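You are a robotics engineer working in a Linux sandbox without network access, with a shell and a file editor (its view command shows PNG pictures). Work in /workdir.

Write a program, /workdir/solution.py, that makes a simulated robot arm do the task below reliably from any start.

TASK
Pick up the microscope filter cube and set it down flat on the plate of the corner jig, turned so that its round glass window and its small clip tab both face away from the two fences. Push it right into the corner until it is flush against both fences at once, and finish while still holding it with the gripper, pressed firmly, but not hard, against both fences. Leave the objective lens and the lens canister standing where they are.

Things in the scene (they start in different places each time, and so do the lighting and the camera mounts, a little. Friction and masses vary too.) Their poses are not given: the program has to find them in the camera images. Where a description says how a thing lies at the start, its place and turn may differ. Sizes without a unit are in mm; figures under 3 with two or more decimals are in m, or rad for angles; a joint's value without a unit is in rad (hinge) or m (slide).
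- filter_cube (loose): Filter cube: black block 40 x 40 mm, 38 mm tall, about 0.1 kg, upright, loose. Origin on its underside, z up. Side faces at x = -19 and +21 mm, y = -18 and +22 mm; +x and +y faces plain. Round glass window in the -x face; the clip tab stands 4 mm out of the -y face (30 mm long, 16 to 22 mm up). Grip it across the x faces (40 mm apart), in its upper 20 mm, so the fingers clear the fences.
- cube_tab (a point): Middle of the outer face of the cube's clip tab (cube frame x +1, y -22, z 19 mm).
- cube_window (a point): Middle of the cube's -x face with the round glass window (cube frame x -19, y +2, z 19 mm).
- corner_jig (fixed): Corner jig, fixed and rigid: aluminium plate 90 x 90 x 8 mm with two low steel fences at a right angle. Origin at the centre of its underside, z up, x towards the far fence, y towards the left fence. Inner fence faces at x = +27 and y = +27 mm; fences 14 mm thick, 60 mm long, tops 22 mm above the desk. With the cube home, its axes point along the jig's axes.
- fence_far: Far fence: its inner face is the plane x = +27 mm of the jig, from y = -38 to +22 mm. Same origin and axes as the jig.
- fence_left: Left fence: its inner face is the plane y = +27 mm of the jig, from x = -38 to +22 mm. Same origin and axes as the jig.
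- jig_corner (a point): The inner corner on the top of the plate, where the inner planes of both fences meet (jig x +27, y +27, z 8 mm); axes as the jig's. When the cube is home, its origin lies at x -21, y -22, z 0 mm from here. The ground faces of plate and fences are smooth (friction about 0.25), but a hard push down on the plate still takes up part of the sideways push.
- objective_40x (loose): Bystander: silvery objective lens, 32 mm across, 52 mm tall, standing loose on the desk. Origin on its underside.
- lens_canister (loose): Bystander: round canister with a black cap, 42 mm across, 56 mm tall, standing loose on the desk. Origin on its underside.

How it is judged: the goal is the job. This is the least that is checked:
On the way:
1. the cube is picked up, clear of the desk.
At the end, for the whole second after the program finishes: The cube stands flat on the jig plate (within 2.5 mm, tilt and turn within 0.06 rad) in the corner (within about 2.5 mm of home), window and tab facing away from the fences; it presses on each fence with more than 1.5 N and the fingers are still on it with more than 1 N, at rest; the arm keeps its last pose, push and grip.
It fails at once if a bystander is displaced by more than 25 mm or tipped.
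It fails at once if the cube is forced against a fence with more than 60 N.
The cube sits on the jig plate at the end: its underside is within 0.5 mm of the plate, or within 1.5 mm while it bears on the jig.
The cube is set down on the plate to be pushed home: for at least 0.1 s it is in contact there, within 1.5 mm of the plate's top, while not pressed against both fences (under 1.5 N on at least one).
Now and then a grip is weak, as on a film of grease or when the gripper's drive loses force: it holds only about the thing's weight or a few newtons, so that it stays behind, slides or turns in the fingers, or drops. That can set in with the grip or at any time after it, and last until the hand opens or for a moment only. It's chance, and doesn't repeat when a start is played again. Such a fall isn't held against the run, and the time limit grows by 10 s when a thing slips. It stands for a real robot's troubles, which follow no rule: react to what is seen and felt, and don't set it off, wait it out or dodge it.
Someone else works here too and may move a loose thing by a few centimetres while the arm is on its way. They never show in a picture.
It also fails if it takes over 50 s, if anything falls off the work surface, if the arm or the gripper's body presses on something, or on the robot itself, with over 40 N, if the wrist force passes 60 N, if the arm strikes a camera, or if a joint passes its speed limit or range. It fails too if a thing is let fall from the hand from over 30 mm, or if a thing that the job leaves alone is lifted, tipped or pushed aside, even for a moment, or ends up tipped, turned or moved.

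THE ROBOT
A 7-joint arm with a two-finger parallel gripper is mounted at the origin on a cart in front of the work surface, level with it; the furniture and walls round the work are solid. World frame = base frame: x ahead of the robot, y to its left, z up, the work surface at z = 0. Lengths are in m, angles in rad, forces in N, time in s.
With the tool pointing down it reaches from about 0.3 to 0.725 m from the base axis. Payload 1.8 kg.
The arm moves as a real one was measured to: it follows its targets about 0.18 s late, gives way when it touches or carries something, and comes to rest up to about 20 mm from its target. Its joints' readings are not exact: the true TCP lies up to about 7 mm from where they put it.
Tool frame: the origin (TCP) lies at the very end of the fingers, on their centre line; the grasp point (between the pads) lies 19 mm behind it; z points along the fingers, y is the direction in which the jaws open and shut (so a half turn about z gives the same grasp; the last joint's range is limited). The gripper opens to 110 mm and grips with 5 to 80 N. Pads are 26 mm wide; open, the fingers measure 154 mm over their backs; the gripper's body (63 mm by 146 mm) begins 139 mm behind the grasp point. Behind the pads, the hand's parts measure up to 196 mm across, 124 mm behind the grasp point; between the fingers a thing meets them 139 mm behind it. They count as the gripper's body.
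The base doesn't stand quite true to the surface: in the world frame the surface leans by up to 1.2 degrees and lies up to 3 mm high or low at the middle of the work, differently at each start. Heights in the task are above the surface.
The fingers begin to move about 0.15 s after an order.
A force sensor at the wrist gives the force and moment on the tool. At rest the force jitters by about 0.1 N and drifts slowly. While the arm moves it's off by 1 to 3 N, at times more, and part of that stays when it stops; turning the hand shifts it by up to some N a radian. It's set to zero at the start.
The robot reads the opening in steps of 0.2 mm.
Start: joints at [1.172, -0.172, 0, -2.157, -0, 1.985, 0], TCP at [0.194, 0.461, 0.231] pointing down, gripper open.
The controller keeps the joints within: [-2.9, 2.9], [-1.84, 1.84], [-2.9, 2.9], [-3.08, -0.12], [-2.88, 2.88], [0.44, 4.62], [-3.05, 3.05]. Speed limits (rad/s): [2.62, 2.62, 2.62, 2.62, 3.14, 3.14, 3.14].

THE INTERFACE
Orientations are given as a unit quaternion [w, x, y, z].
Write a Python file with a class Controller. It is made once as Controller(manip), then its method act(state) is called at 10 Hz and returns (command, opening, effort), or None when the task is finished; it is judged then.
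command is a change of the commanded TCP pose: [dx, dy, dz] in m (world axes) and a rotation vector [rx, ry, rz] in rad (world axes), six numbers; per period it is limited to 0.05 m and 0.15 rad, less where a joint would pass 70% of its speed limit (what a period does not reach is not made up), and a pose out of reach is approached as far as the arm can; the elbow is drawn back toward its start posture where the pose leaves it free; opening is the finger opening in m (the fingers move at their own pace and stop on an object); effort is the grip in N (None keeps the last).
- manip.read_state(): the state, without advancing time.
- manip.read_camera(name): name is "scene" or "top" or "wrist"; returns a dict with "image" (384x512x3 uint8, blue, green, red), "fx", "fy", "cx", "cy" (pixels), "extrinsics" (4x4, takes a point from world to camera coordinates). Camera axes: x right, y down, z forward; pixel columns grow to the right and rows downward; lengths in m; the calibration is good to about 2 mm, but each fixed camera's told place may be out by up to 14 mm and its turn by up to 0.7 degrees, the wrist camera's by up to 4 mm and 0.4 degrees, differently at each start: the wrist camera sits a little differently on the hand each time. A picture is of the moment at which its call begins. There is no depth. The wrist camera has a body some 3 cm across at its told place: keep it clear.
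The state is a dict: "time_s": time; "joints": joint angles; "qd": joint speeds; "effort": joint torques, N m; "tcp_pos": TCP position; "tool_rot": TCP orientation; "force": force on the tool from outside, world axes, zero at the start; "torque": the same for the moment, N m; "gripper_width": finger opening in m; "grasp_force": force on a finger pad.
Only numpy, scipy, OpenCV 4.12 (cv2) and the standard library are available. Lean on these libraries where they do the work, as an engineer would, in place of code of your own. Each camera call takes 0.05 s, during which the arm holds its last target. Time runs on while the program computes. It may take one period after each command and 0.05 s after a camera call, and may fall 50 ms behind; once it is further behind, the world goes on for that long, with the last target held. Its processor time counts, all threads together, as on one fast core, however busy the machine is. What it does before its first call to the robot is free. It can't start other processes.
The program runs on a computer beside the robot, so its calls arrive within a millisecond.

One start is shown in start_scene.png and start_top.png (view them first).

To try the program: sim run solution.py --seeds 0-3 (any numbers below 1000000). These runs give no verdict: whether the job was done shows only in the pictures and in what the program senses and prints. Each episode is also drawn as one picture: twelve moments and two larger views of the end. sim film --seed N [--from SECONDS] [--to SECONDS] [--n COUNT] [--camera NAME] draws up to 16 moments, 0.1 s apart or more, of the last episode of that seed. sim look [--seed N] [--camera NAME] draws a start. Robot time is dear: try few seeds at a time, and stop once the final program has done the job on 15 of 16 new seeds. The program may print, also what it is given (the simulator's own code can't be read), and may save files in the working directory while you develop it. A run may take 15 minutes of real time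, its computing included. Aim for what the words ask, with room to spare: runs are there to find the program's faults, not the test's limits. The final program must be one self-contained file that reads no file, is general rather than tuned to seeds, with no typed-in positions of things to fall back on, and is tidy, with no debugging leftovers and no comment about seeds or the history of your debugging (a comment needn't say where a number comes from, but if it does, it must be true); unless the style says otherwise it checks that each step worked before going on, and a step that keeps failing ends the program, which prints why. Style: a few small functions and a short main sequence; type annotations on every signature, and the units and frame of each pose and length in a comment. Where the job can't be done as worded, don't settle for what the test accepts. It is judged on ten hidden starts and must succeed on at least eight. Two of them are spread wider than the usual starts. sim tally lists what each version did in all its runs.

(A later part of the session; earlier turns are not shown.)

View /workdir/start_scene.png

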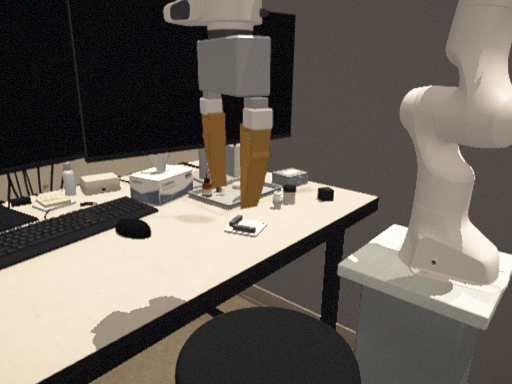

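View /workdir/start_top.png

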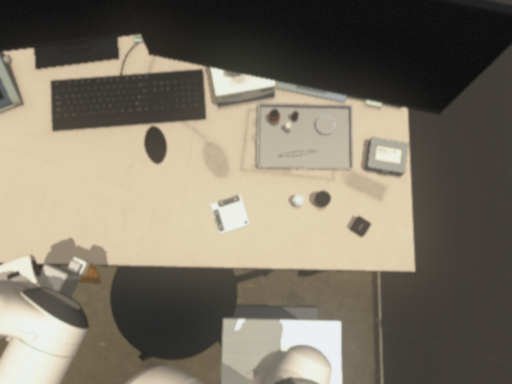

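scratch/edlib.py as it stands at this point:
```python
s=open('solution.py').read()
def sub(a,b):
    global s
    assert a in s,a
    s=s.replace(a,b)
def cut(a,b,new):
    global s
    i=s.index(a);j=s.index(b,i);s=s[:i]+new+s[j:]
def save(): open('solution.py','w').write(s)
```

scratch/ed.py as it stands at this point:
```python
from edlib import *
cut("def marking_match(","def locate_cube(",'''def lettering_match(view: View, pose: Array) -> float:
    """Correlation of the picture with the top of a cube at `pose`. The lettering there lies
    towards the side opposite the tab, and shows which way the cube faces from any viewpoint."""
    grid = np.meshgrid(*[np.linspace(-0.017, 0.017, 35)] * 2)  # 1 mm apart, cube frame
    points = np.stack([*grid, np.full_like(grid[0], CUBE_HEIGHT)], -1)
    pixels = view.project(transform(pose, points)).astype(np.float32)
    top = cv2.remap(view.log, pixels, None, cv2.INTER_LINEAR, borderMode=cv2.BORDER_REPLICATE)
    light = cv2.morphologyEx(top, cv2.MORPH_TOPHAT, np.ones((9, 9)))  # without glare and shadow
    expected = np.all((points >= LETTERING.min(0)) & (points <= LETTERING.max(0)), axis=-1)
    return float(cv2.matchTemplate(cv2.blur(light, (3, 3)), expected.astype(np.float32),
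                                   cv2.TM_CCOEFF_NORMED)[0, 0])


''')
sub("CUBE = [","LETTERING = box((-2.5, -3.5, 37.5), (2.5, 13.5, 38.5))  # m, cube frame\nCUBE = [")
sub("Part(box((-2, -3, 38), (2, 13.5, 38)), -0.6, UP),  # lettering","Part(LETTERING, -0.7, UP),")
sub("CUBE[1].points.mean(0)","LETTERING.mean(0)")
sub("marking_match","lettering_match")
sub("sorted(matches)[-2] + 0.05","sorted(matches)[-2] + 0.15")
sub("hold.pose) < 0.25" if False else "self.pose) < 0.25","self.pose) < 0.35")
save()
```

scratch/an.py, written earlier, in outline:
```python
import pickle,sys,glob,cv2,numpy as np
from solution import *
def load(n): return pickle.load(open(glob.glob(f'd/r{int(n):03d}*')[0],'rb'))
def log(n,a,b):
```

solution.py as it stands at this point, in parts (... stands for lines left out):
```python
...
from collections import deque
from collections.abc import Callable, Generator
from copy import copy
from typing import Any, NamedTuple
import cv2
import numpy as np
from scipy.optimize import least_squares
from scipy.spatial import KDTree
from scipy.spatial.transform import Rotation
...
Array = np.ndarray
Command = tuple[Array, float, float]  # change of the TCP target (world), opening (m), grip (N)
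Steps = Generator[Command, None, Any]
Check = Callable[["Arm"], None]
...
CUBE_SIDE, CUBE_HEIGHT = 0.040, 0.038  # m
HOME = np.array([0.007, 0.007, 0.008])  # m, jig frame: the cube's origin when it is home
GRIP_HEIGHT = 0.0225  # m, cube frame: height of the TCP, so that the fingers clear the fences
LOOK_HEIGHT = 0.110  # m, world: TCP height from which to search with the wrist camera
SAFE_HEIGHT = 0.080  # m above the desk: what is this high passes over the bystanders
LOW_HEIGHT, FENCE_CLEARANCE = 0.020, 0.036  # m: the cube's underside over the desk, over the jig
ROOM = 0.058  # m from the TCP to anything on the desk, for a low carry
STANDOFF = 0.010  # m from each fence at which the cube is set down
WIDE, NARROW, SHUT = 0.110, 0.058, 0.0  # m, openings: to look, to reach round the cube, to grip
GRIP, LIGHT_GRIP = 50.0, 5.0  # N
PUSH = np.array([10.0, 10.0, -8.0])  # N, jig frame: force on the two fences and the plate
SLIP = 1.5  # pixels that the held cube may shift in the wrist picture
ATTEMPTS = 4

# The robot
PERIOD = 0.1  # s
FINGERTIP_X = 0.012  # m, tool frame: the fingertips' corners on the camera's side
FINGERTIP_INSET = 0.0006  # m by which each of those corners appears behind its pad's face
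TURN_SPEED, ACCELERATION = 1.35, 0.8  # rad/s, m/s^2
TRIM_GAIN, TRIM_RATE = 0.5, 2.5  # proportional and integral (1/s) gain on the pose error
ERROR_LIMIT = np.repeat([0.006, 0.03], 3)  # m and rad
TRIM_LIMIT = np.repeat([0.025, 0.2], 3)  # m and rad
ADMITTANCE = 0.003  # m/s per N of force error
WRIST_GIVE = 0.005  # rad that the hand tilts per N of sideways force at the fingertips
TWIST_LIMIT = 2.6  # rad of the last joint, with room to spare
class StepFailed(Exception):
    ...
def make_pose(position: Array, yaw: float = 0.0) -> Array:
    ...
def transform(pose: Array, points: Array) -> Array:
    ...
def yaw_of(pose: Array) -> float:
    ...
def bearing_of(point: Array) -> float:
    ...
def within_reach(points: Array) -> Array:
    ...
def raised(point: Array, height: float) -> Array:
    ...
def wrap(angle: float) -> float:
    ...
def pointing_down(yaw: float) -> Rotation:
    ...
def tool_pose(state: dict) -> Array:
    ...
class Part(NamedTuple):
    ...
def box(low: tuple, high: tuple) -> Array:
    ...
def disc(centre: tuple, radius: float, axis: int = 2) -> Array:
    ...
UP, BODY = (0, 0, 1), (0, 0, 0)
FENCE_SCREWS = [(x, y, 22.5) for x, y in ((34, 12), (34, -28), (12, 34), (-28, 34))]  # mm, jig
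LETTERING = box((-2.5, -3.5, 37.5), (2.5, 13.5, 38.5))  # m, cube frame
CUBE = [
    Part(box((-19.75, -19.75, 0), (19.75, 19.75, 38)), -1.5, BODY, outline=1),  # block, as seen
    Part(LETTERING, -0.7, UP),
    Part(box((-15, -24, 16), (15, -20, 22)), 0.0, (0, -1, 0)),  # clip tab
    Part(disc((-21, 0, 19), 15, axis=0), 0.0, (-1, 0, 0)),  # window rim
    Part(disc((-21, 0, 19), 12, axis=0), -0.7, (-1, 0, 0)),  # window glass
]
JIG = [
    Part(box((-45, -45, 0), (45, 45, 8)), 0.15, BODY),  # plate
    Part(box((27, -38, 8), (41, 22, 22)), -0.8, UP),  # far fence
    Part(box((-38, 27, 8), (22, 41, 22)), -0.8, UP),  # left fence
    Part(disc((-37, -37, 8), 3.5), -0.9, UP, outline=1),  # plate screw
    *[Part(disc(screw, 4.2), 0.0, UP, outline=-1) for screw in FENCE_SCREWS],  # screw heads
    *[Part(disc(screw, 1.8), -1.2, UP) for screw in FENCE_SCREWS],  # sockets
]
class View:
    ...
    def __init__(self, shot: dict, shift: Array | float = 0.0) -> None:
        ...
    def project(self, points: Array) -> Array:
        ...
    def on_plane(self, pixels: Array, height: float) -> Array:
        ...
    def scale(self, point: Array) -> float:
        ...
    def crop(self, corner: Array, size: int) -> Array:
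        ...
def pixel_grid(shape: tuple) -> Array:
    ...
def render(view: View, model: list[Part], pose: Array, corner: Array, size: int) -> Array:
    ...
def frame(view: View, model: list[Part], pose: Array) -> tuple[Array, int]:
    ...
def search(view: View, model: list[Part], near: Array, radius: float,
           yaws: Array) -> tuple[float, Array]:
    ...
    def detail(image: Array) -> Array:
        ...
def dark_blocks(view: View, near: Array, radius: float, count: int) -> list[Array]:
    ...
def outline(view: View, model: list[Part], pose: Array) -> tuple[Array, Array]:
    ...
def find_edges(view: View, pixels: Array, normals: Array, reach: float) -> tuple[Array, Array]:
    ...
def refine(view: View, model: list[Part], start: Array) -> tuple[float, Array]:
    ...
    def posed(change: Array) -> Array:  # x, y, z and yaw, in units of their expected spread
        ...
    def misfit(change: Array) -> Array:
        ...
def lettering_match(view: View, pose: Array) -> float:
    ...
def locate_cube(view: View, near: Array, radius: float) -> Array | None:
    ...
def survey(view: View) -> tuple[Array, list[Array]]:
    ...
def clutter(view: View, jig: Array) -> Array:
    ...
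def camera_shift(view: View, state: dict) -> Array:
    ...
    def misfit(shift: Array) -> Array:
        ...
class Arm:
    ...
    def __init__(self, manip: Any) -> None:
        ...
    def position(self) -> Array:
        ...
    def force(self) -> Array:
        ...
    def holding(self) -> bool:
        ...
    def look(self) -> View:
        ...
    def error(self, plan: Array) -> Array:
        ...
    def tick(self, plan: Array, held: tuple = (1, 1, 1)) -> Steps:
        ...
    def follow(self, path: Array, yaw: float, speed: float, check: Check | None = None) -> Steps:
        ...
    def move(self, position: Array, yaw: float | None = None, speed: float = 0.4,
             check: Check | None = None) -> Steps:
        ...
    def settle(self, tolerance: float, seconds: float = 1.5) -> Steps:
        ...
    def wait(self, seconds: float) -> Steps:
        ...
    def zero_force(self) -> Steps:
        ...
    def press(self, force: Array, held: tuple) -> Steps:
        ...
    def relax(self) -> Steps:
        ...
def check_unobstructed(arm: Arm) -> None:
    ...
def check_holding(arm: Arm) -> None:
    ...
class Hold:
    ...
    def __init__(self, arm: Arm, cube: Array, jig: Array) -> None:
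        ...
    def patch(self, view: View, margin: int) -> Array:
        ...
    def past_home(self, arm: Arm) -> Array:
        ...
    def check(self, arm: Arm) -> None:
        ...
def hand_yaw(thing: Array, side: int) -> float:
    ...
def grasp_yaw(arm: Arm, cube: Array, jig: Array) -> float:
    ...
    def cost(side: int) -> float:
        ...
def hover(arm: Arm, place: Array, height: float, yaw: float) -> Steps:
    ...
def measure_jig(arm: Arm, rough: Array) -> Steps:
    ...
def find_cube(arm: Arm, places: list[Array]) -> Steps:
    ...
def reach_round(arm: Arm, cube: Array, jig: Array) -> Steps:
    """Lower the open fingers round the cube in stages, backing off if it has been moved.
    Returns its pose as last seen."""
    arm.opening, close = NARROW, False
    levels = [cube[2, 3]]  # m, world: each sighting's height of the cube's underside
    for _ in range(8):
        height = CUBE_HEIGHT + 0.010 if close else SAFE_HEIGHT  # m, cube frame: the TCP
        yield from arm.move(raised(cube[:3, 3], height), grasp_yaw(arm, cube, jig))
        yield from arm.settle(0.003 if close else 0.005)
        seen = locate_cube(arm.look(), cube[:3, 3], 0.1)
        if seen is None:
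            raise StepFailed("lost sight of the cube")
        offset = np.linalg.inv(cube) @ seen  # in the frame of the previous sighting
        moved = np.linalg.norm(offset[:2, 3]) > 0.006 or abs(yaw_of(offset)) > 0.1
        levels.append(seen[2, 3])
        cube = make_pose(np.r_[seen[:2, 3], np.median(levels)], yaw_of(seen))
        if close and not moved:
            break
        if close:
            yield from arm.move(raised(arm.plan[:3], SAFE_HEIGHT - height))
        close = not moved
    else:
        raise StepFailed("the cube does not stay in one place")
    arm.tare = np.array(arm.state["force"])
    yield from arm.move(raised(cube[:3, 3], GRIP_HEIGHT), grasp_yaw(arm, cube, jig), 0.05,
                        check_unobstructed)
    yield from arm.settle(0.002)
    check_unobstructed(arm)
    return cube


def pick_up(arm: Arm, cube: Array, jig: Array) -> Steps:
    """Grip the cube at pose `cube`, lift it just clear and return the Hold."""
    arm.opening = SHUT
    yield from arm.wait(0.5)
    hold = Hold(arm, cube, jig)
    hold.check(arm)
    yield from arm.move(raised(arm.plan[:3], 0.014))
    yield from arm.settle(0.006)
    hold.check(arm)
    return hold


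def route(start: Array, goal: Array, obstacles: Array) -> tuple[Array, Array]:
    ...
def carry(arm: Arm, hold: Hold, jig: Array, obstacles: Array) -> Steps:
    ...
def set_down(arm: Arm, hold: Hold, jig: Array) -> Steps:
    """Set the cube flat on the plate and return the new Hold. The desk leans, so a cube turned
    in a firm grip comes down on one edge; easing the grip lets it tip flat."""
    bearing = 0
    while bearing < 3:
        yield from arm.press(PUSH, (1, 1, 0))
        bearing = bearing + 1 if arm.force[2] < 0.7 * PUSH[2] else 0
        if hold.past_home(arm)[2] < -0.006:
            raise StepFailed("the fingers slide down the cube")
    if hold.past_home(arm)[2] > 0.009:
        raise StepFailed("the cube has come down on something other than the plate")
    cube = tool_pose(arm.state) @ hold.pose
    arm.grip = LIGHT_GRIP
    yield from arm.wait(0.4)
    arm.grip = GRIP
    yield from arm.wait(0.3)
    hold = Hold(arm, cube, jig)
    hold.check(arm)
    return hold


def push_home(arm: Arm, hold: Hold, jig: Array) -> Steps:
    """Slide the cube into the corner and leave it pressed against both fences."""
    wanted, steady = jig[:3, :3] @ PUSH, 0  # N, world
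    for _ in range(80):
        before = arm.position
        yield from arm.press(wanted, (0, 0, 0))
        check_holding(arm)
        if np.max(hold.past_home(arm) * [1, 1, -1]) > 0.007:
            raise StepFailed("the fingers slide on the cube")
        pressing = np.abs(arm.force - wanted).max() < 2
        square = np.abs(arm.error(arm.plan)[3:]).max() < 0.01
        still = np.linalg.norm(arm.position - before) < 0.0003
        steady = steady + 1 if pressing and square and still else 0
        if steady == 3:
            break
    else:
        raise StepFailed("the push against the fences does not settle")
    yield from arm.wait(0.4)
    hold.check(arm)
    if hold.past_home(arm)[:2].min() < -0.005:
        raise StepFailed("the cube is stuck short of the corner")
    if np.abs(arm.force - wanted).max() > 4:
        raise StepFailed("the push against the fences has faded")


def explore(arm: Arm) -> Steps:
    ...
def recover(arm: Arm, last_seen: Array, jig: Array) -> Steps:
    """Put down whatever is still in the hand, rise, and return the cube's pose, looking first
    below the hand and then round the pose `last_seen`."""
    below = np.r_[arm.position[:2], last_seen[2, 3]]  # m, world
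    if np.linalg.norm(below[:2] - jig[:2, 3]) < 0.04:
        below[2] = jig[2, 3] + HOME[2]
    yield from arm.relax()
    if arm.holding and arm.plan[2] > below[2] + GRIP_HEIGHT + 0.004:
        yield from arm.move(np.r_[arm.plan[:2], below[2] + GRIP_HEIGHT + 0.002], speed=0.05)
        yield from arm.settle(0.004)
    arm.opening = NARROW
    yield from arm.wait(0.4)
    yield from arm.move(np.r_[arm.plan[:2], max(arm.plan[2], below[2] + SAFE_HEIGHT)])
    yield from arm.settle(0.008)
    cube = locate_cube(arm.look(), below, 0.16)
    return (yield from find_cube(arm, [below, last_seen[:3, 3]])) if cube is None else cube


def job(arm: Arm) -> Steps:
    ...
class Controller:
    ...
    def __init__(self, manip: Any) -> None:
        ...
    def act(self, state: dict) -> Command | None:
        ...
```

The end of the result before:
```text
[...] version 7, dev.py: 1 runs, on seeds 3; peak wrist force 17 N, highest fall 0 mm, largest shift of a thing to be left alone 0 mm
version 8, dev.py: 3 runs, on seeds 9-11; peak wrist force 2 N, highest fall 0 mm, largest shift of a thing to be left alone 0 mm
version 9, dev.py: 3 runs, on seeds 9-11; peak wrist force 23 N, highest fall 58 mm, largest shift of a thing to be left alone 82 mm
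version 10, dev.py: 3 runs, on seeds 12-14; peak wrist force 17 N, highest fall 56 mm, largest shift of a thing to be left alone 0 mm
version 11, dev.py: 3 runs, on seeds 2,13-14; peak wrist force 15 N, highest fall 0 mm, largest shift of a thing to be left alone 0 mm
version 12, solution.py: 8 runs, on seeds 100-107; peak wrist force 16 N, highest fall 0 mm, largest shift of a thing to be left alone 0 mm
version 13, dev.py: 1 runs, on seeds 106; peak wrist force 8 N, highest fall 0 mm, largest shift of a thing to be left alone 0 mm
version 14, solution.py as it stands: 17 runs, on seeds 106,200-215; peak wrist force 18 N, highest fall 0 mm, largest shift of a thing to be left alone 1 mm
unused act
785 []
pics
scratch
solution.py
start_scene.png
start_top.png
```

```bash
cd /workdir; for s in 106 $(seq 200 215); do sim film --seed $s --from 0 --to 60 --n 16 --camera top | sed 's/picture: //' | xargs -I{} cp {} scratch/top_$s.png;  sim film --seed $s --from 6 --to 15 --n 16 --camera wrist | sed 's/picture: //' | xargs -I{} cp {} scratch/wr_$s.png; done; python3 - <<'E'
import cv2,numpy as np
S=[106,*range(200,216)];T=[];W=[]
for s in S:
    i=cv2.imread(f'scratch/top_{s}.png');h,w=i.shape[0]//4,i.shape[1]//4
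    if s==106: print(i.shape)
    a,b=i[:h,:w].astype(int),i[3*h:,3*w:].astype(int)
    sl=np.s_[int(h*.35):int(h*.7),int(w*.45):int(w*.85)]
    x=np.hstack([a[sl],np.clip(128+4*(b-a)[sl],0,255)]).astype('u1');x=cv2.resize(x,(512,170),interpolation=cv2.INTER_NEAREST);cv2.putText(x,str(s),(2,14),0,.5,(0,0,255));T.append(x)
    i=cv2.imread(f'scratch/wr_{s}.png');x=cv2.resize(i[h:2*h,2*w:3*w],(308,231));cv2.putText(x,str(s),(100,14),0,.5,(0,0,255));W.append(x)
T.append(T[0]*0);W+=[W[0]*0]*3
cv2.imwrite('scratch/m.png',np.vstack([np.hstack(T[i:i+3]) for i in range(0,18,3)]))
cv2.imwrite('scratch/m2.png',np.vstack([np.hstack(W[i:i+5]) for i in range(0,20,5)]))
E
```

View /workdir/scratch/m.png

View /workdir/scratch/m2.png

```text
(900, 1200, 3)
```

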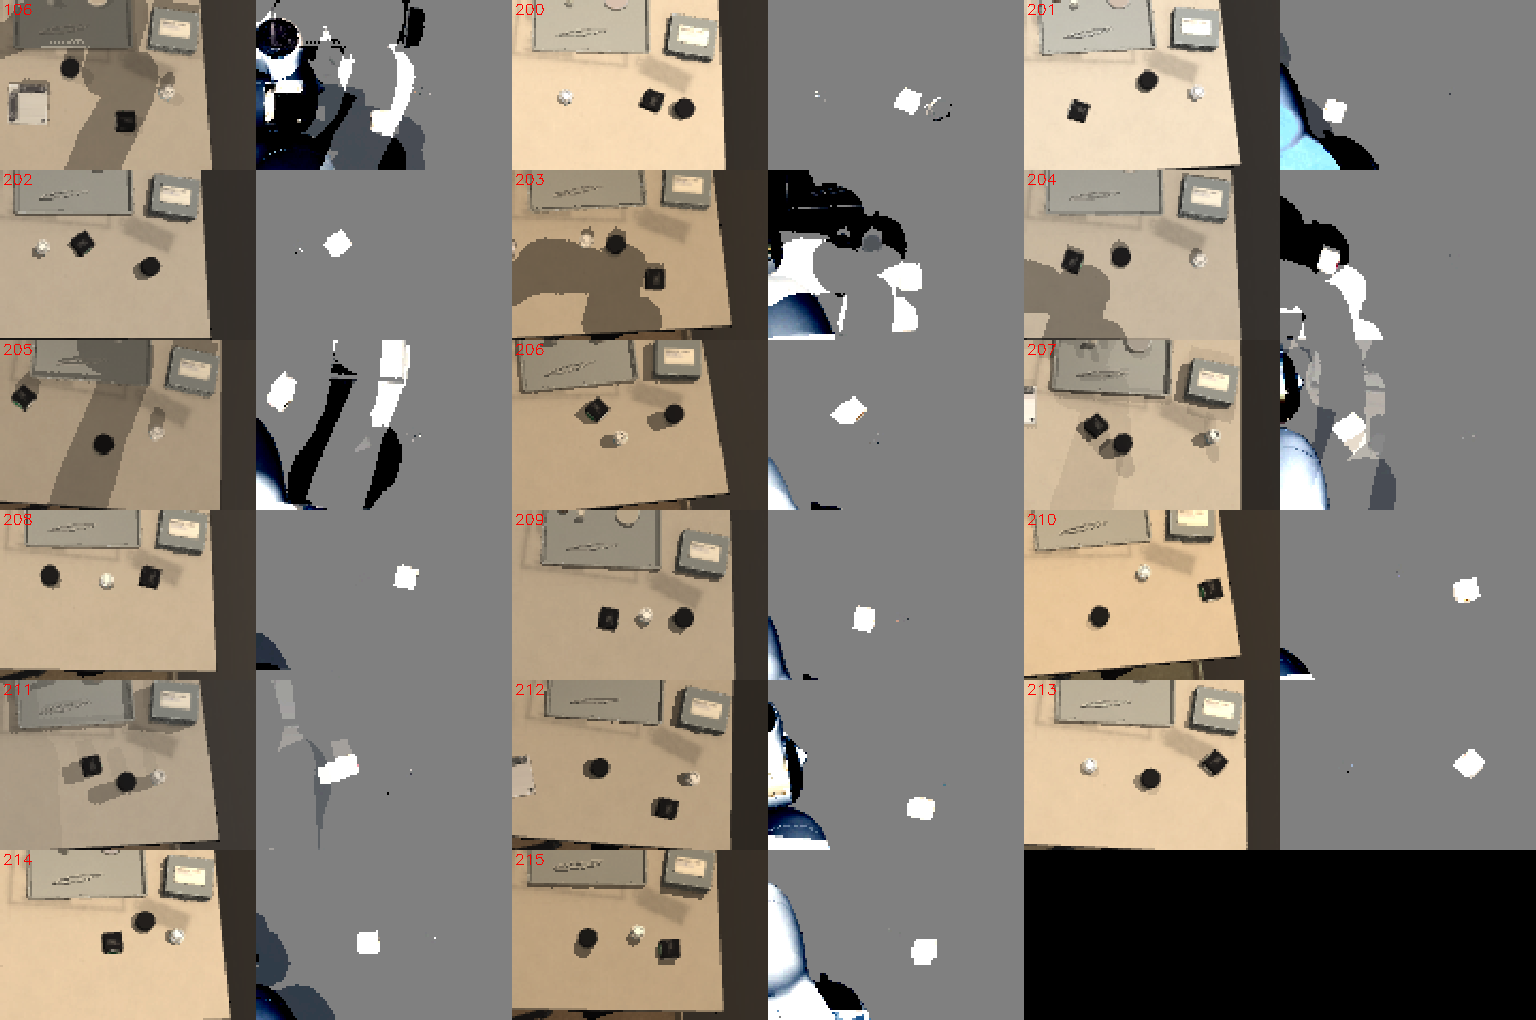

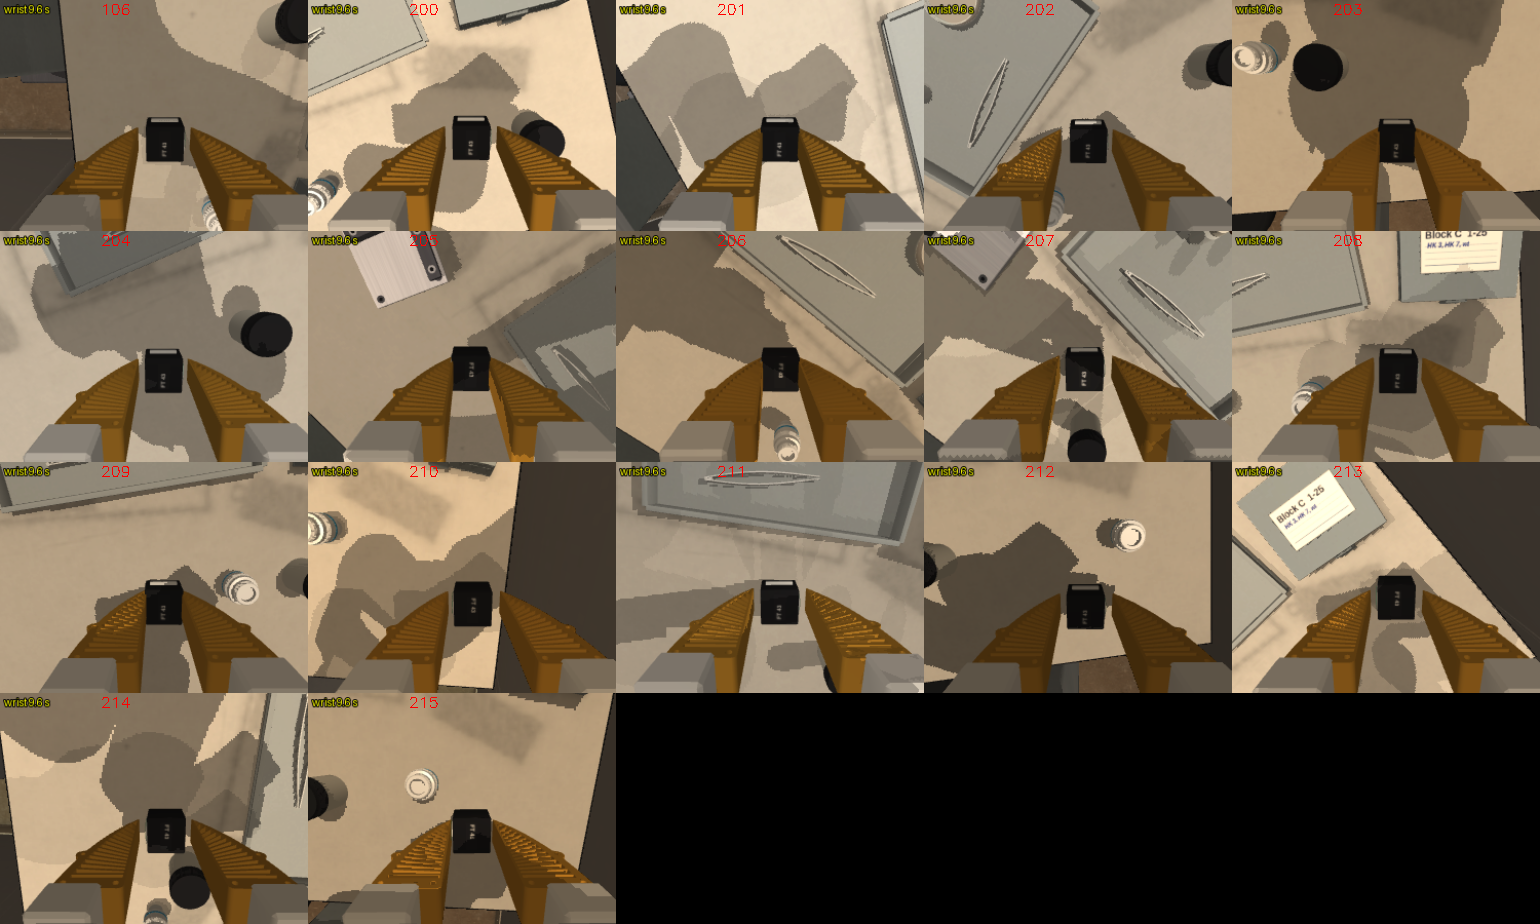

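```bash
cd /workdir; sim film --seed 200 --from 6.4 --to 10.9 --n 16 --camera wrist | sed 's/picture: //' | xargs -I{} cp {} scratch/m.png; sim film --seed 200 --from 6.4 --to 10.9 --n 16 --camera scene | sed 's/picture: //' | xargs -I{} cp {} scratch/m2.png; python3 - <<'E'
import cv2,numpy as np
i=cv2.imread('scratch/m2.png');h,w=225,300
T=[cv2.resize(i[r*h+75:r*h+135,c*w+160:c*w+230],None,fx=5,fy=5,interpolation=cv2.INTER_CUBIC) for r in range(4) for c in range(4)]
cv2.imwrite('scratch/m2.png',np.vstack([np.hstack(T[k:k+4]) for k in range(0,16,4)]))
E
```

View /workdir/scratch/m.png

View /workdir/scratch/m2.png

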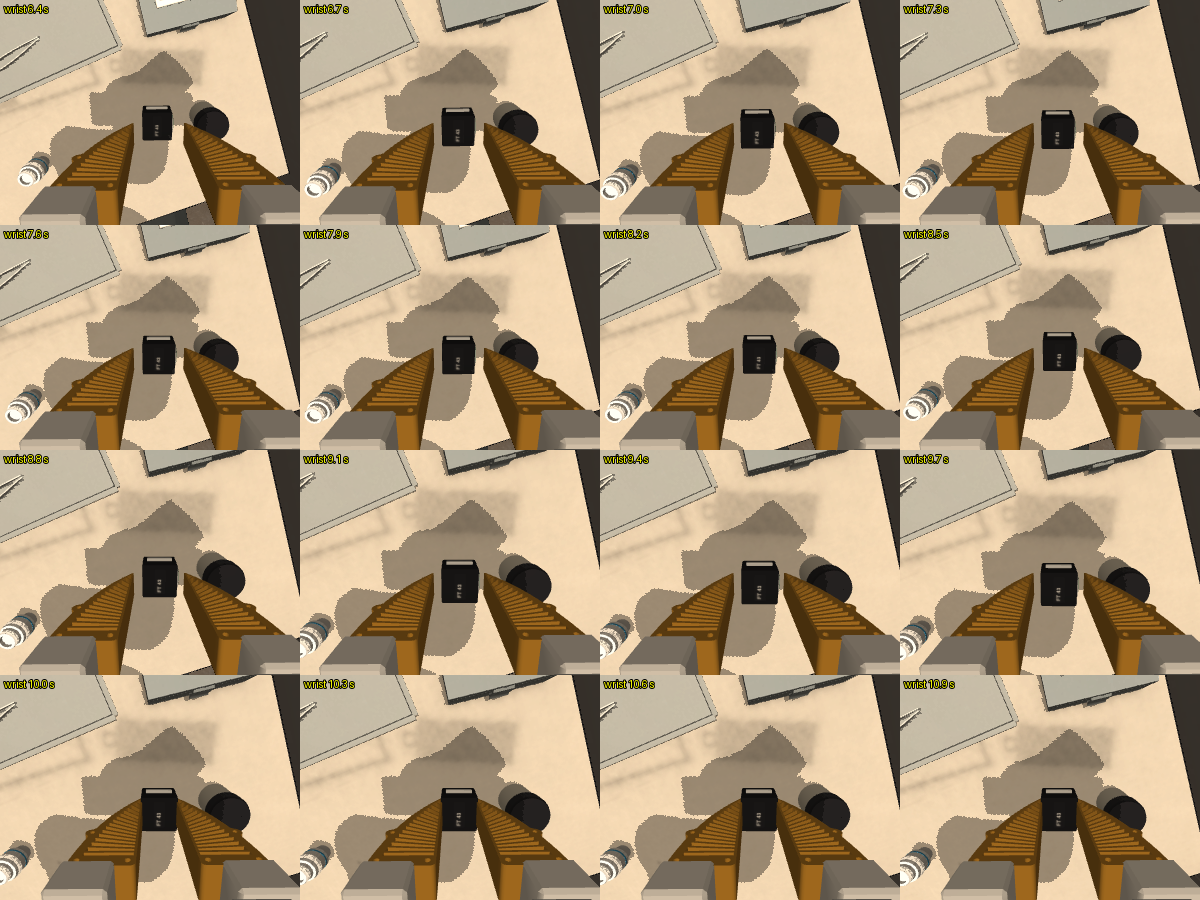

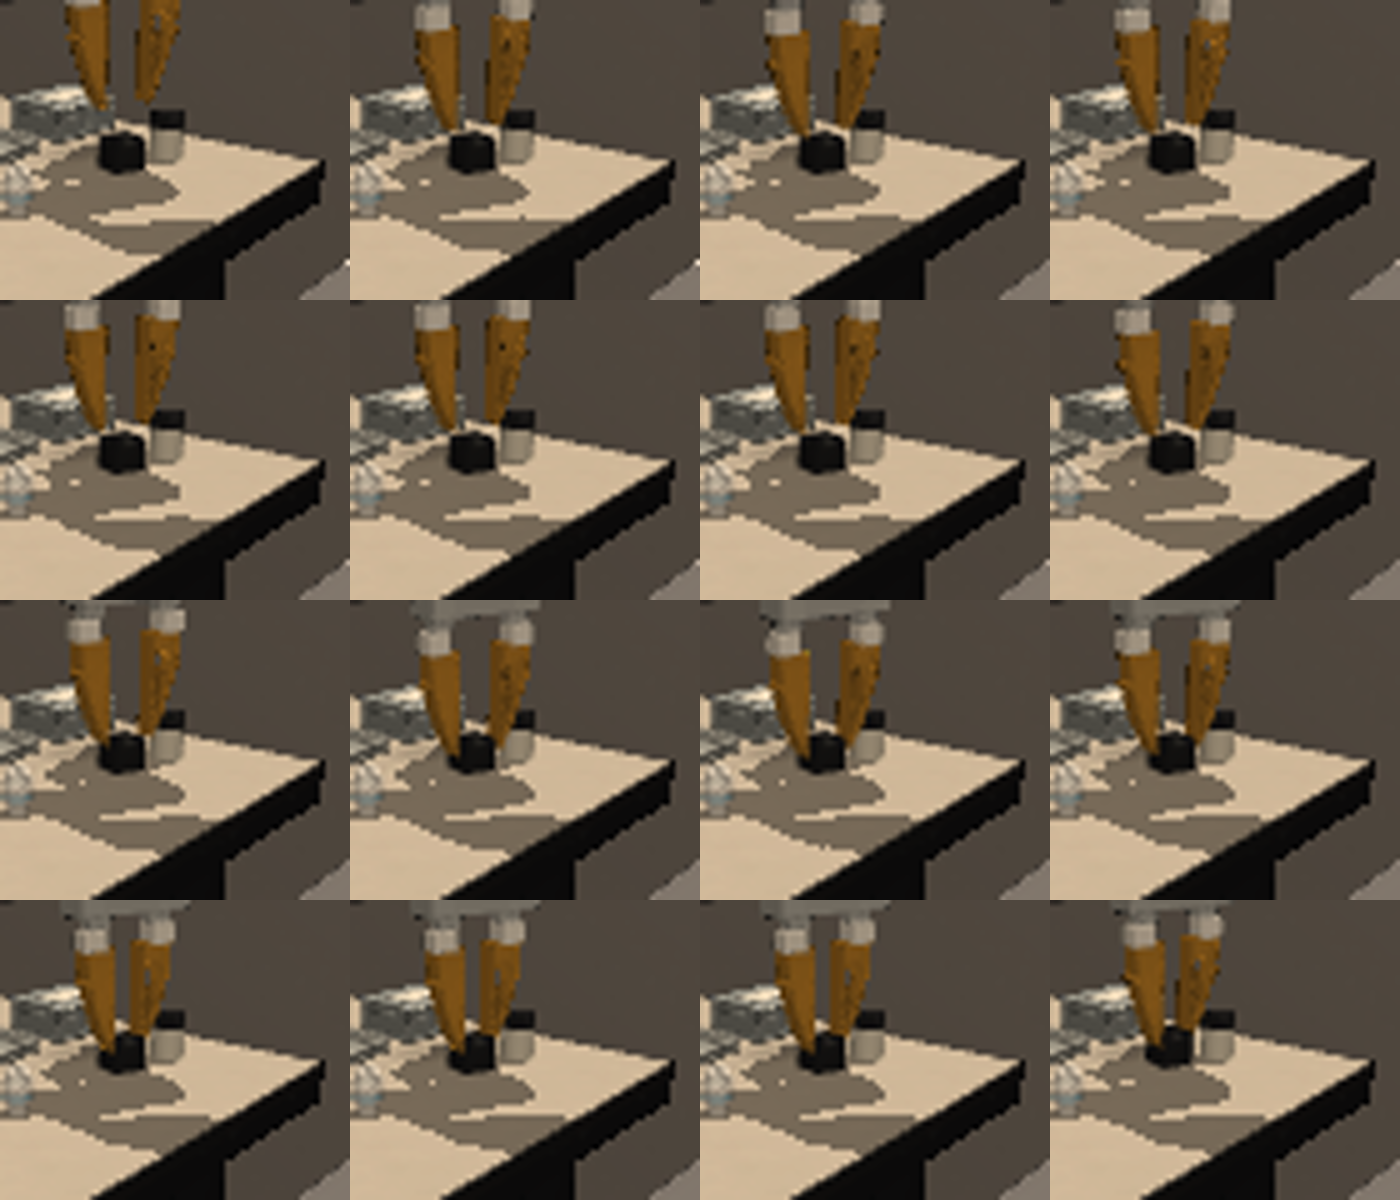

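```bash
cd /workdir; cp scratch/edlib.py .; cat > ed.py <<'E'
from edlib import *
sub("WIDE, NARROW, SHUT = 0.110, 0.058, 0.0  # m, openings: to look, to reach round the cube, to grip\n",
"WIDE, NARROW = 0.110, 0.056  # m, openings to look and to pass the cube's top\nSNUG, SHUT = 0.047, 0.0  # m, openings to slide along the cube and to grip it\n")
sub('''    yield from arm.move(raised(cube[:3, 3], GRIP_HEIGHT), grasp_yaw(arm, cube, jig), 0.05,
                        check_unobstructed)
    yield from arm.settle(0.002)
''','''    yield from arm.move(raised(cube[:3, 3], CUBE_HEIGHT - 0.004), grasp_yaw(arm, cube, jig), 0.05)
    yield from arm.settle(0.005, 0.4)
    check_unobstructed(arm)
    arm.opening = SNUG  # the fingers thicken upwards, and a bystander may stand close
    yield from arm.move(raised(cube[:3, 3], GRIP_HEIGHT), None, 0.03, check_unobstructed)
    yield from arm.settle(0.002)
''')
sub('''    arm.opening = NARROW
    yield from arm.wait(0.4)
    yield from arm.move(np.r_[arm.plan[:2], max(arm.plan[2], below[2] + SAFE_HEIGHT)])
''','''    arm.opening = SNUG
    yield from arm.wait(0.4)
    yield from arm.move(np.r_[arm.plan[:2], max(arm.plan[2], below[2] + SAFE_HEIGHT)])
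    arm.opening = NARROW
''')
sub("    yield from arm.wait(0.5)\n    hold = Hold","    yield from arm.wait(0.4)\n    hold = Hold")
save()
E
python3 ed.py; rm -rf ed.py edlib.py __pycache__; awk 'length>100' solution.py; sim run solution.py --seeds 200 | grep -v drawn; sim tally | tail -1
```

```text
seed 200: ran (23.29 s, 0.24 s of it while the program computed)
  peaks (forces smoothed over 0.04 s; joint_speed as a share of its limit): {'wrist_N': 16.42, 'joint_speed': 0.41}
  printed:
    21.9 s: the cube is home, pressed with 9.0 N on the far fence and 9.0 N on the left one
1 run
version 15, solution.py as it stands: 1 runs, on seeds 200; peak wrist force 16 N, highest fall 0 mm, largest shift of a thing to be left alone 0 mm
```

```bash
cd /workdir; sim run solution.py --seeds 300-307 | grep -v "drawn\|printed"; sim tally | tail -1
```

```text
seed 300: ran (22.03 s, 0.28 s of it while the program computed)
  peaks (forces smoothed over 0.04 s; joint_speed as a share of its limit): {'wrist_N': 15.07, 'joint_speed': 0.37}; upsets: ['filter_cube was moved 15 mm at 2.2 s']
    20.7 s: the cube is home, pressed with 8.7 N on the far fence and 8.7 N on the left one
seed 301: ran (20.93 s, 0.28 s of it while the program computed)
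  peaks (forces smoothed over 0.04 s; joint_speed as a share of its limit): {'wrist_N': 15.0, 'joint_speed': 0.33}; upsets: ['filter_cube was moved 23 mm at 1.6 s']
    19.6 s: the cube is home, pressed with 8.9 N on the far fence and 8.8 N on the left one
seed 302: ran (35.83 s, 0.38 s of it while the program computed)
  peaks (forces smoothed over 0.04 s; joint_speed as a share of its limit): {'wrist_N': 14.41, 'joint_speed': 0.31}; upsets: ['filter_cube was moved 35 mm at 3.8 s']
    20.7 s: the grip is weak
    34.5 s: the cube is home, pressed with 9.1 N on the far fence and 8.7 N on the left one
seed 303: ran (31.26 s, 0.36 s of it while the program computed)
  peaks (forces smoothed over 0.04 s; joint_speed as a share of its limit): {'wrist_N': 15.46, 'joint_speed': 0.4}
    15.7 s: the cube has shifted in the fingers
    29.9 s: the cube is home, pressed with 8.7 N on the far fence and 8.6 N on the left one
seed 304: ran (25.27 s, 0.33 s of it while the program computed)
  peaks (forces smoothed over 0.04 s; joint_speed as a share of its limit): {'wrist_N': 14.5, 'joint_speed': 0.43}
    23.9 s: the cube is home, pressed with 9.1 N on the far fence and 8.7 N on the left one
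seed 305: ran (41.71 s, 0.46 s of it while the program computed)
  peaks (forces smoothed over 0.04 s; joint_speed as a share of its limit): {'wrist_N': 15.21, 'joint_speed': 0.4}; upsets: ['filter_cube was moved 32 mm at 3.3 s']
    12.2 s: the grip is weak
    21.3 s: the grip is weak
    40.4 s: the cube is home, pressed with 9.4 N on the far fence and 8.9 N on the left one
seed 306: ran (38.66 s, 0.31 s of it while the program computed)
  peaks (forces smoothed over 0.04 s; joint_speed as a share of its limit): {'wrist_N': 14.9, 'joint_speed': 0.38}; upsets: ['filter_cube was moved 31 mm at 3.1 s']
    11.6 s: the grip is weak
    19.6 s: the grip is weak
    37.3 s: the cube is home, pressed with 9.4 N on the far fence and 8.7 N on the left one
seed 307: ran (23.48 s, 0.33 s of it while the program computed)
  peaks (forces smoothed over 0.04 s; joint_speed as a share of its limit): {'wrist_N': 14.42, 'joint_speed': 0.34}
    22.1 s: the cube is home, pressed with 8.9 N on the far fence and 9.0 N on the left one
8 run
version 15, solution.py as it stands: 9 runs, on seeds 200,300-307; peak wrist force 16 N, highest fall 0 mm, largest shift of a thing to be left alone 0 mm
```

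```bash
cd /workdir; mv scratch/d . ; python3 scratch/mkdev.py; sim run dev.py --seeds 305-306 | grep -v drawn; cp scratch/an.py .; python3 - <<'E'
from an import *
for n in (23,24):
    L,P,EV,_=load(n)
    for e in EV:
        if e[0]=='pick_up': print(n,[(round(l[0]['time_s'],2),round(l[0]['gripper_width']*1e3,1),round(l[0]['grasp_force'],1)) for l in L if e[1]-.05<=l[0]['time_s']<e[1]+1.8])
E
```

```text
seed 305: ran (33.87 s, 0.47 s of it while the program computed)
  peaks (forces smoothed over 0.04 s; joint_speed as a share of its limit): {'wrist_N': 15.85, 'joint_speed': 0.4}; upsets: ['filter_cube was moved 32 mm at 3.3 s']
  printed:
    12.3 s: the grip is weak
    31.5 s: the cube is home, pressed with 9.1 N on the far fence and 8.9 N on the left one
    d/r024_768.pkl measur:2.4 find_c:4.6 reach_:10.9 pick_u:12.3 recove:15.3 reach_:19.9 pick_u:21.3 carry:26.1 set_do:28.7 push_h:31.5
seed 306: ran (23.87 s, 0.22 s of it while the program computed)
  peaks (forces smoothed over 0.04 s; joint_speed as a share of its limit): {'wrist_N': 14.53, 'joint_speed': 0.4}; upsets: ['filter_cube was moved 31 mm at 3.2 s']
  printed:
    21.5 s: the cube is home, pressed with 9.2 N on the far fence and 8.7 N on the left one
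    d/r023_997.pkl measur:2.5 find_c:4.6 reach_:10.2 pick_u:11.6 carry:15.8 set_do:18.3 push_h:21.5
2 run
23 [(10.17, 47.0, 0.0), (10.27, 47.0, 0.0), (10.37, 37.9, 24.5), (10.47, 37.6, 50.0), (10.57, 37.6, 50.0), (10.77, 37.6, 50.0), (10.87, 37.6, 50.0), (10.97, 37.6, 50.0), (11.07, 37.6, 50.0), (11.17, 37.6, 50.0), (11.27, 37.6, 50.0), (11.37, 37.6, 50.0), (11.47, 37.6, 50.0), (11.57, 37.6, 50.0), (11.72, 37.6, 50.0), (11.82, 37.6, 50.0), (11.92, 37.6, 50.0)]
24 [(10.88, 47.0, 0.0), (10.97, 47.0, 0.0), (11.07, 37.9, 28.1), (11.18, 37.6, 50.0), (11.28, 37.5, 29.2), (11.47, 38.4, 16.7), (11.57, 38.4, 16.7), (11.68, 38.4, 16.7), (11.78, 38.4, 16.7), (11.88, 38.4, 16.7), (11.97, 38.4, 16.7), (12.07, 38.4, 16.7), (12.18, 38.4, 16.7), (12.28, 38.4, 16.7), (12.38, 38.4, 16.7), (12.47, 38.4, 16.7), (12.57, 38.4, 16.7)]
24 [(19.88, 47.0, 0.0), (19.98, 47.0, 0.0), (20.07, 37.9, 27.6), (20.18, 36.5, 50.0), (20.27, 36.5, 50.0), (20.48, 36.5, 50.0), (20.57, 36.5, 50.0), (20.68, 36.5, 50.0), (20.77, 36.5, 50.0), (20.88, 36.5, 50.0), (20.98, 36.5, 50.0), (21.07, 36.5, 50.0), (21.18, 36.5, 50.0), (21.27, 36.5, 50.0), (21.43, 36.5, 50.0), (21.52, 36.5, 50.0), (21.62, 36.5, 50.0)]
```

```bash
cd /workdir; mv d dev.py an.py scratch/; rm -rf __pycache__; sim run solution.py --seeds 308-315 | grep -v "drawn\|printed"; sim tally | tail -2; python3 - <<'E'
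import cv2,numpy as np,glob,os
F=[sorted(glob.glob(f'pics/film_*_{s}.png'),key=os.path.getmtime)[0] for s in range(300,316)]
I=[cv2.imread(f)[675:] for f in F]
g=lambda i:(255*(i/255.)**.7).astype('u1')
W=[cv2.resize(g(i[160:350,200:440]),(384,304),interpolation=cv2.INTER_CUBIC) for i in I]
cv2.imwrite('scratch/m.png',np.vstack([np.hstack(W[i:i+4]) for i in range(0,16,4)]))
E
```

View /workdir/scratch/m.png

```text
seed 308: ran (21.44 s, 0.29 s of it while the program computed)
  peaks (forces smoothed over 0.04 s; joint_speed as a share of its limit): {'wrist_N': 14.8, 'joint_speed': 0.38}; upsets: ['filter_cube was moved 21 mm at 1.9 s']
    20.1 s: the cube is home, pressed with 9.2 N on the far fence and 8.6 N on the left one
seed 309: ran (24.0 s, 0.15 s of it while the program computed)
  peaks (forces smoothed over 0.04 s; joint_speed as a share of its limit): {'wrist_N': 15.03, 'joint_speed': 0.37}
    22.6 s: the cube is home, pressed with 9.1 N on the far fence and 8.6 N on the left one
seed 310: ran (24.82 s, 0.17 s of it while the program computed)
  peaks (forces smoothed over 0.04 s; joint_speed as a share of its limit): {'wrist_N': 16.92, 'joint_speed': 0.4}
    23.5 s: the cube is home, pressed with 9.4 N on the far fence and 9.3 N on the left one
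seed 311: ran (22.57 s, 0.23 s of it while the program computed)
  peaks (forces smoothed over 0.04 s; joint_speed as a share of its limit): {'wrist_N': 14.62, 'joint_speed': 0.51}
    21.2 s: the cube is home, pressed with 9.5 N on the far fence and 8.8 N on the left one
seed 312: ran (25.27 s, 0.33 s of it while the program computed)
  peaks (forces smoothed over 0.04 s; joint_speed as a share of its limit): {'wrist_N': 14.96, 'joint_speed': 0.42}; upsets: ['filter_cube was moved 31 mm at 3.8 s']
    23.9 s: the cube is home, pressed with 9.0 N on the far fence and 8.6 N on the left one
seed 313: ran (21.94 s, 0.29 s of it while the program computed)
  peaks (forces smoothed over 0.04 s; joint_speed as a share of its limit): {'wrist_N': 14.69, 'joint_speed': 0.44}; upsets: ['filter_cube was moved 16 mm at 1.6 s']
    20.6 s: the cube is home, pressed with 8.8 N on the far fence and 9.0 N on the left one
seed 314: ran (22.22 s, 0.28 s of it while the program computed)
  peaks (forces smoothed over 0.04 s; joint_speed as a share of its limit): {'wrist_N': 14.96, 'joint_speed': 0.4}; upsets: ['filter_cube was moved 18 mm at 3.1 s']
    20.9 s: the cube is home, pressed with 8.6 N on the far fence and 8.5 N on the left one
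seed 315: ran (34.68 s, 0.42 s of it while the program computed)
  peaks (forces smoothed over 0.04 s; joint_speed as a share of its limit): {'wrist_N': 14.2, 'joint_speed': 0.41}
    19.9 s: the grip is weak
    33.3 s: the cube is home, pressed with 8.6 N on the far fence and 8.6 N on the left one
8 run
version 15, solution.py as it stands: 17 runs, on seeds 200,300-315; peak wrist force 17 N, highest fall 0 mm, largest shift of a thing to be left alone 0 mm
version 16, dev.py: 2 runs, on seeds 305-306; peak wrist force 16 N, highest fall 0 mm, largest shift of a thing to be left alone 0 mm
```

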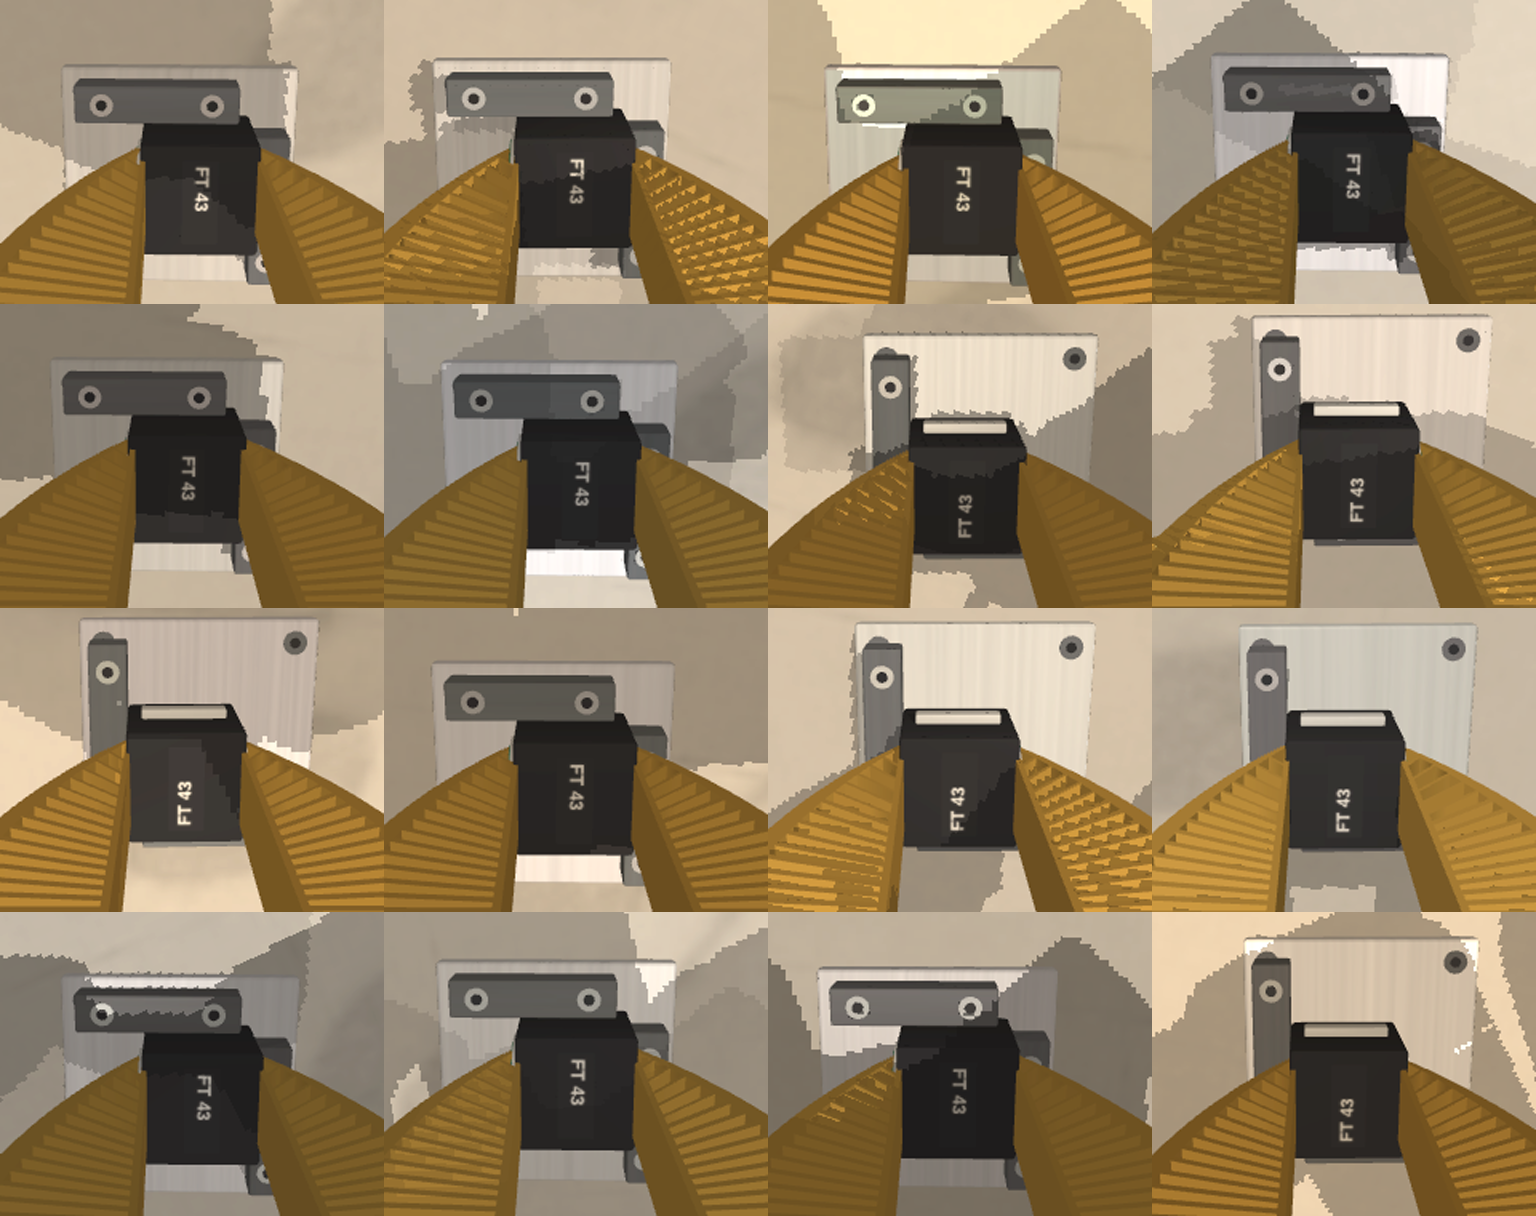

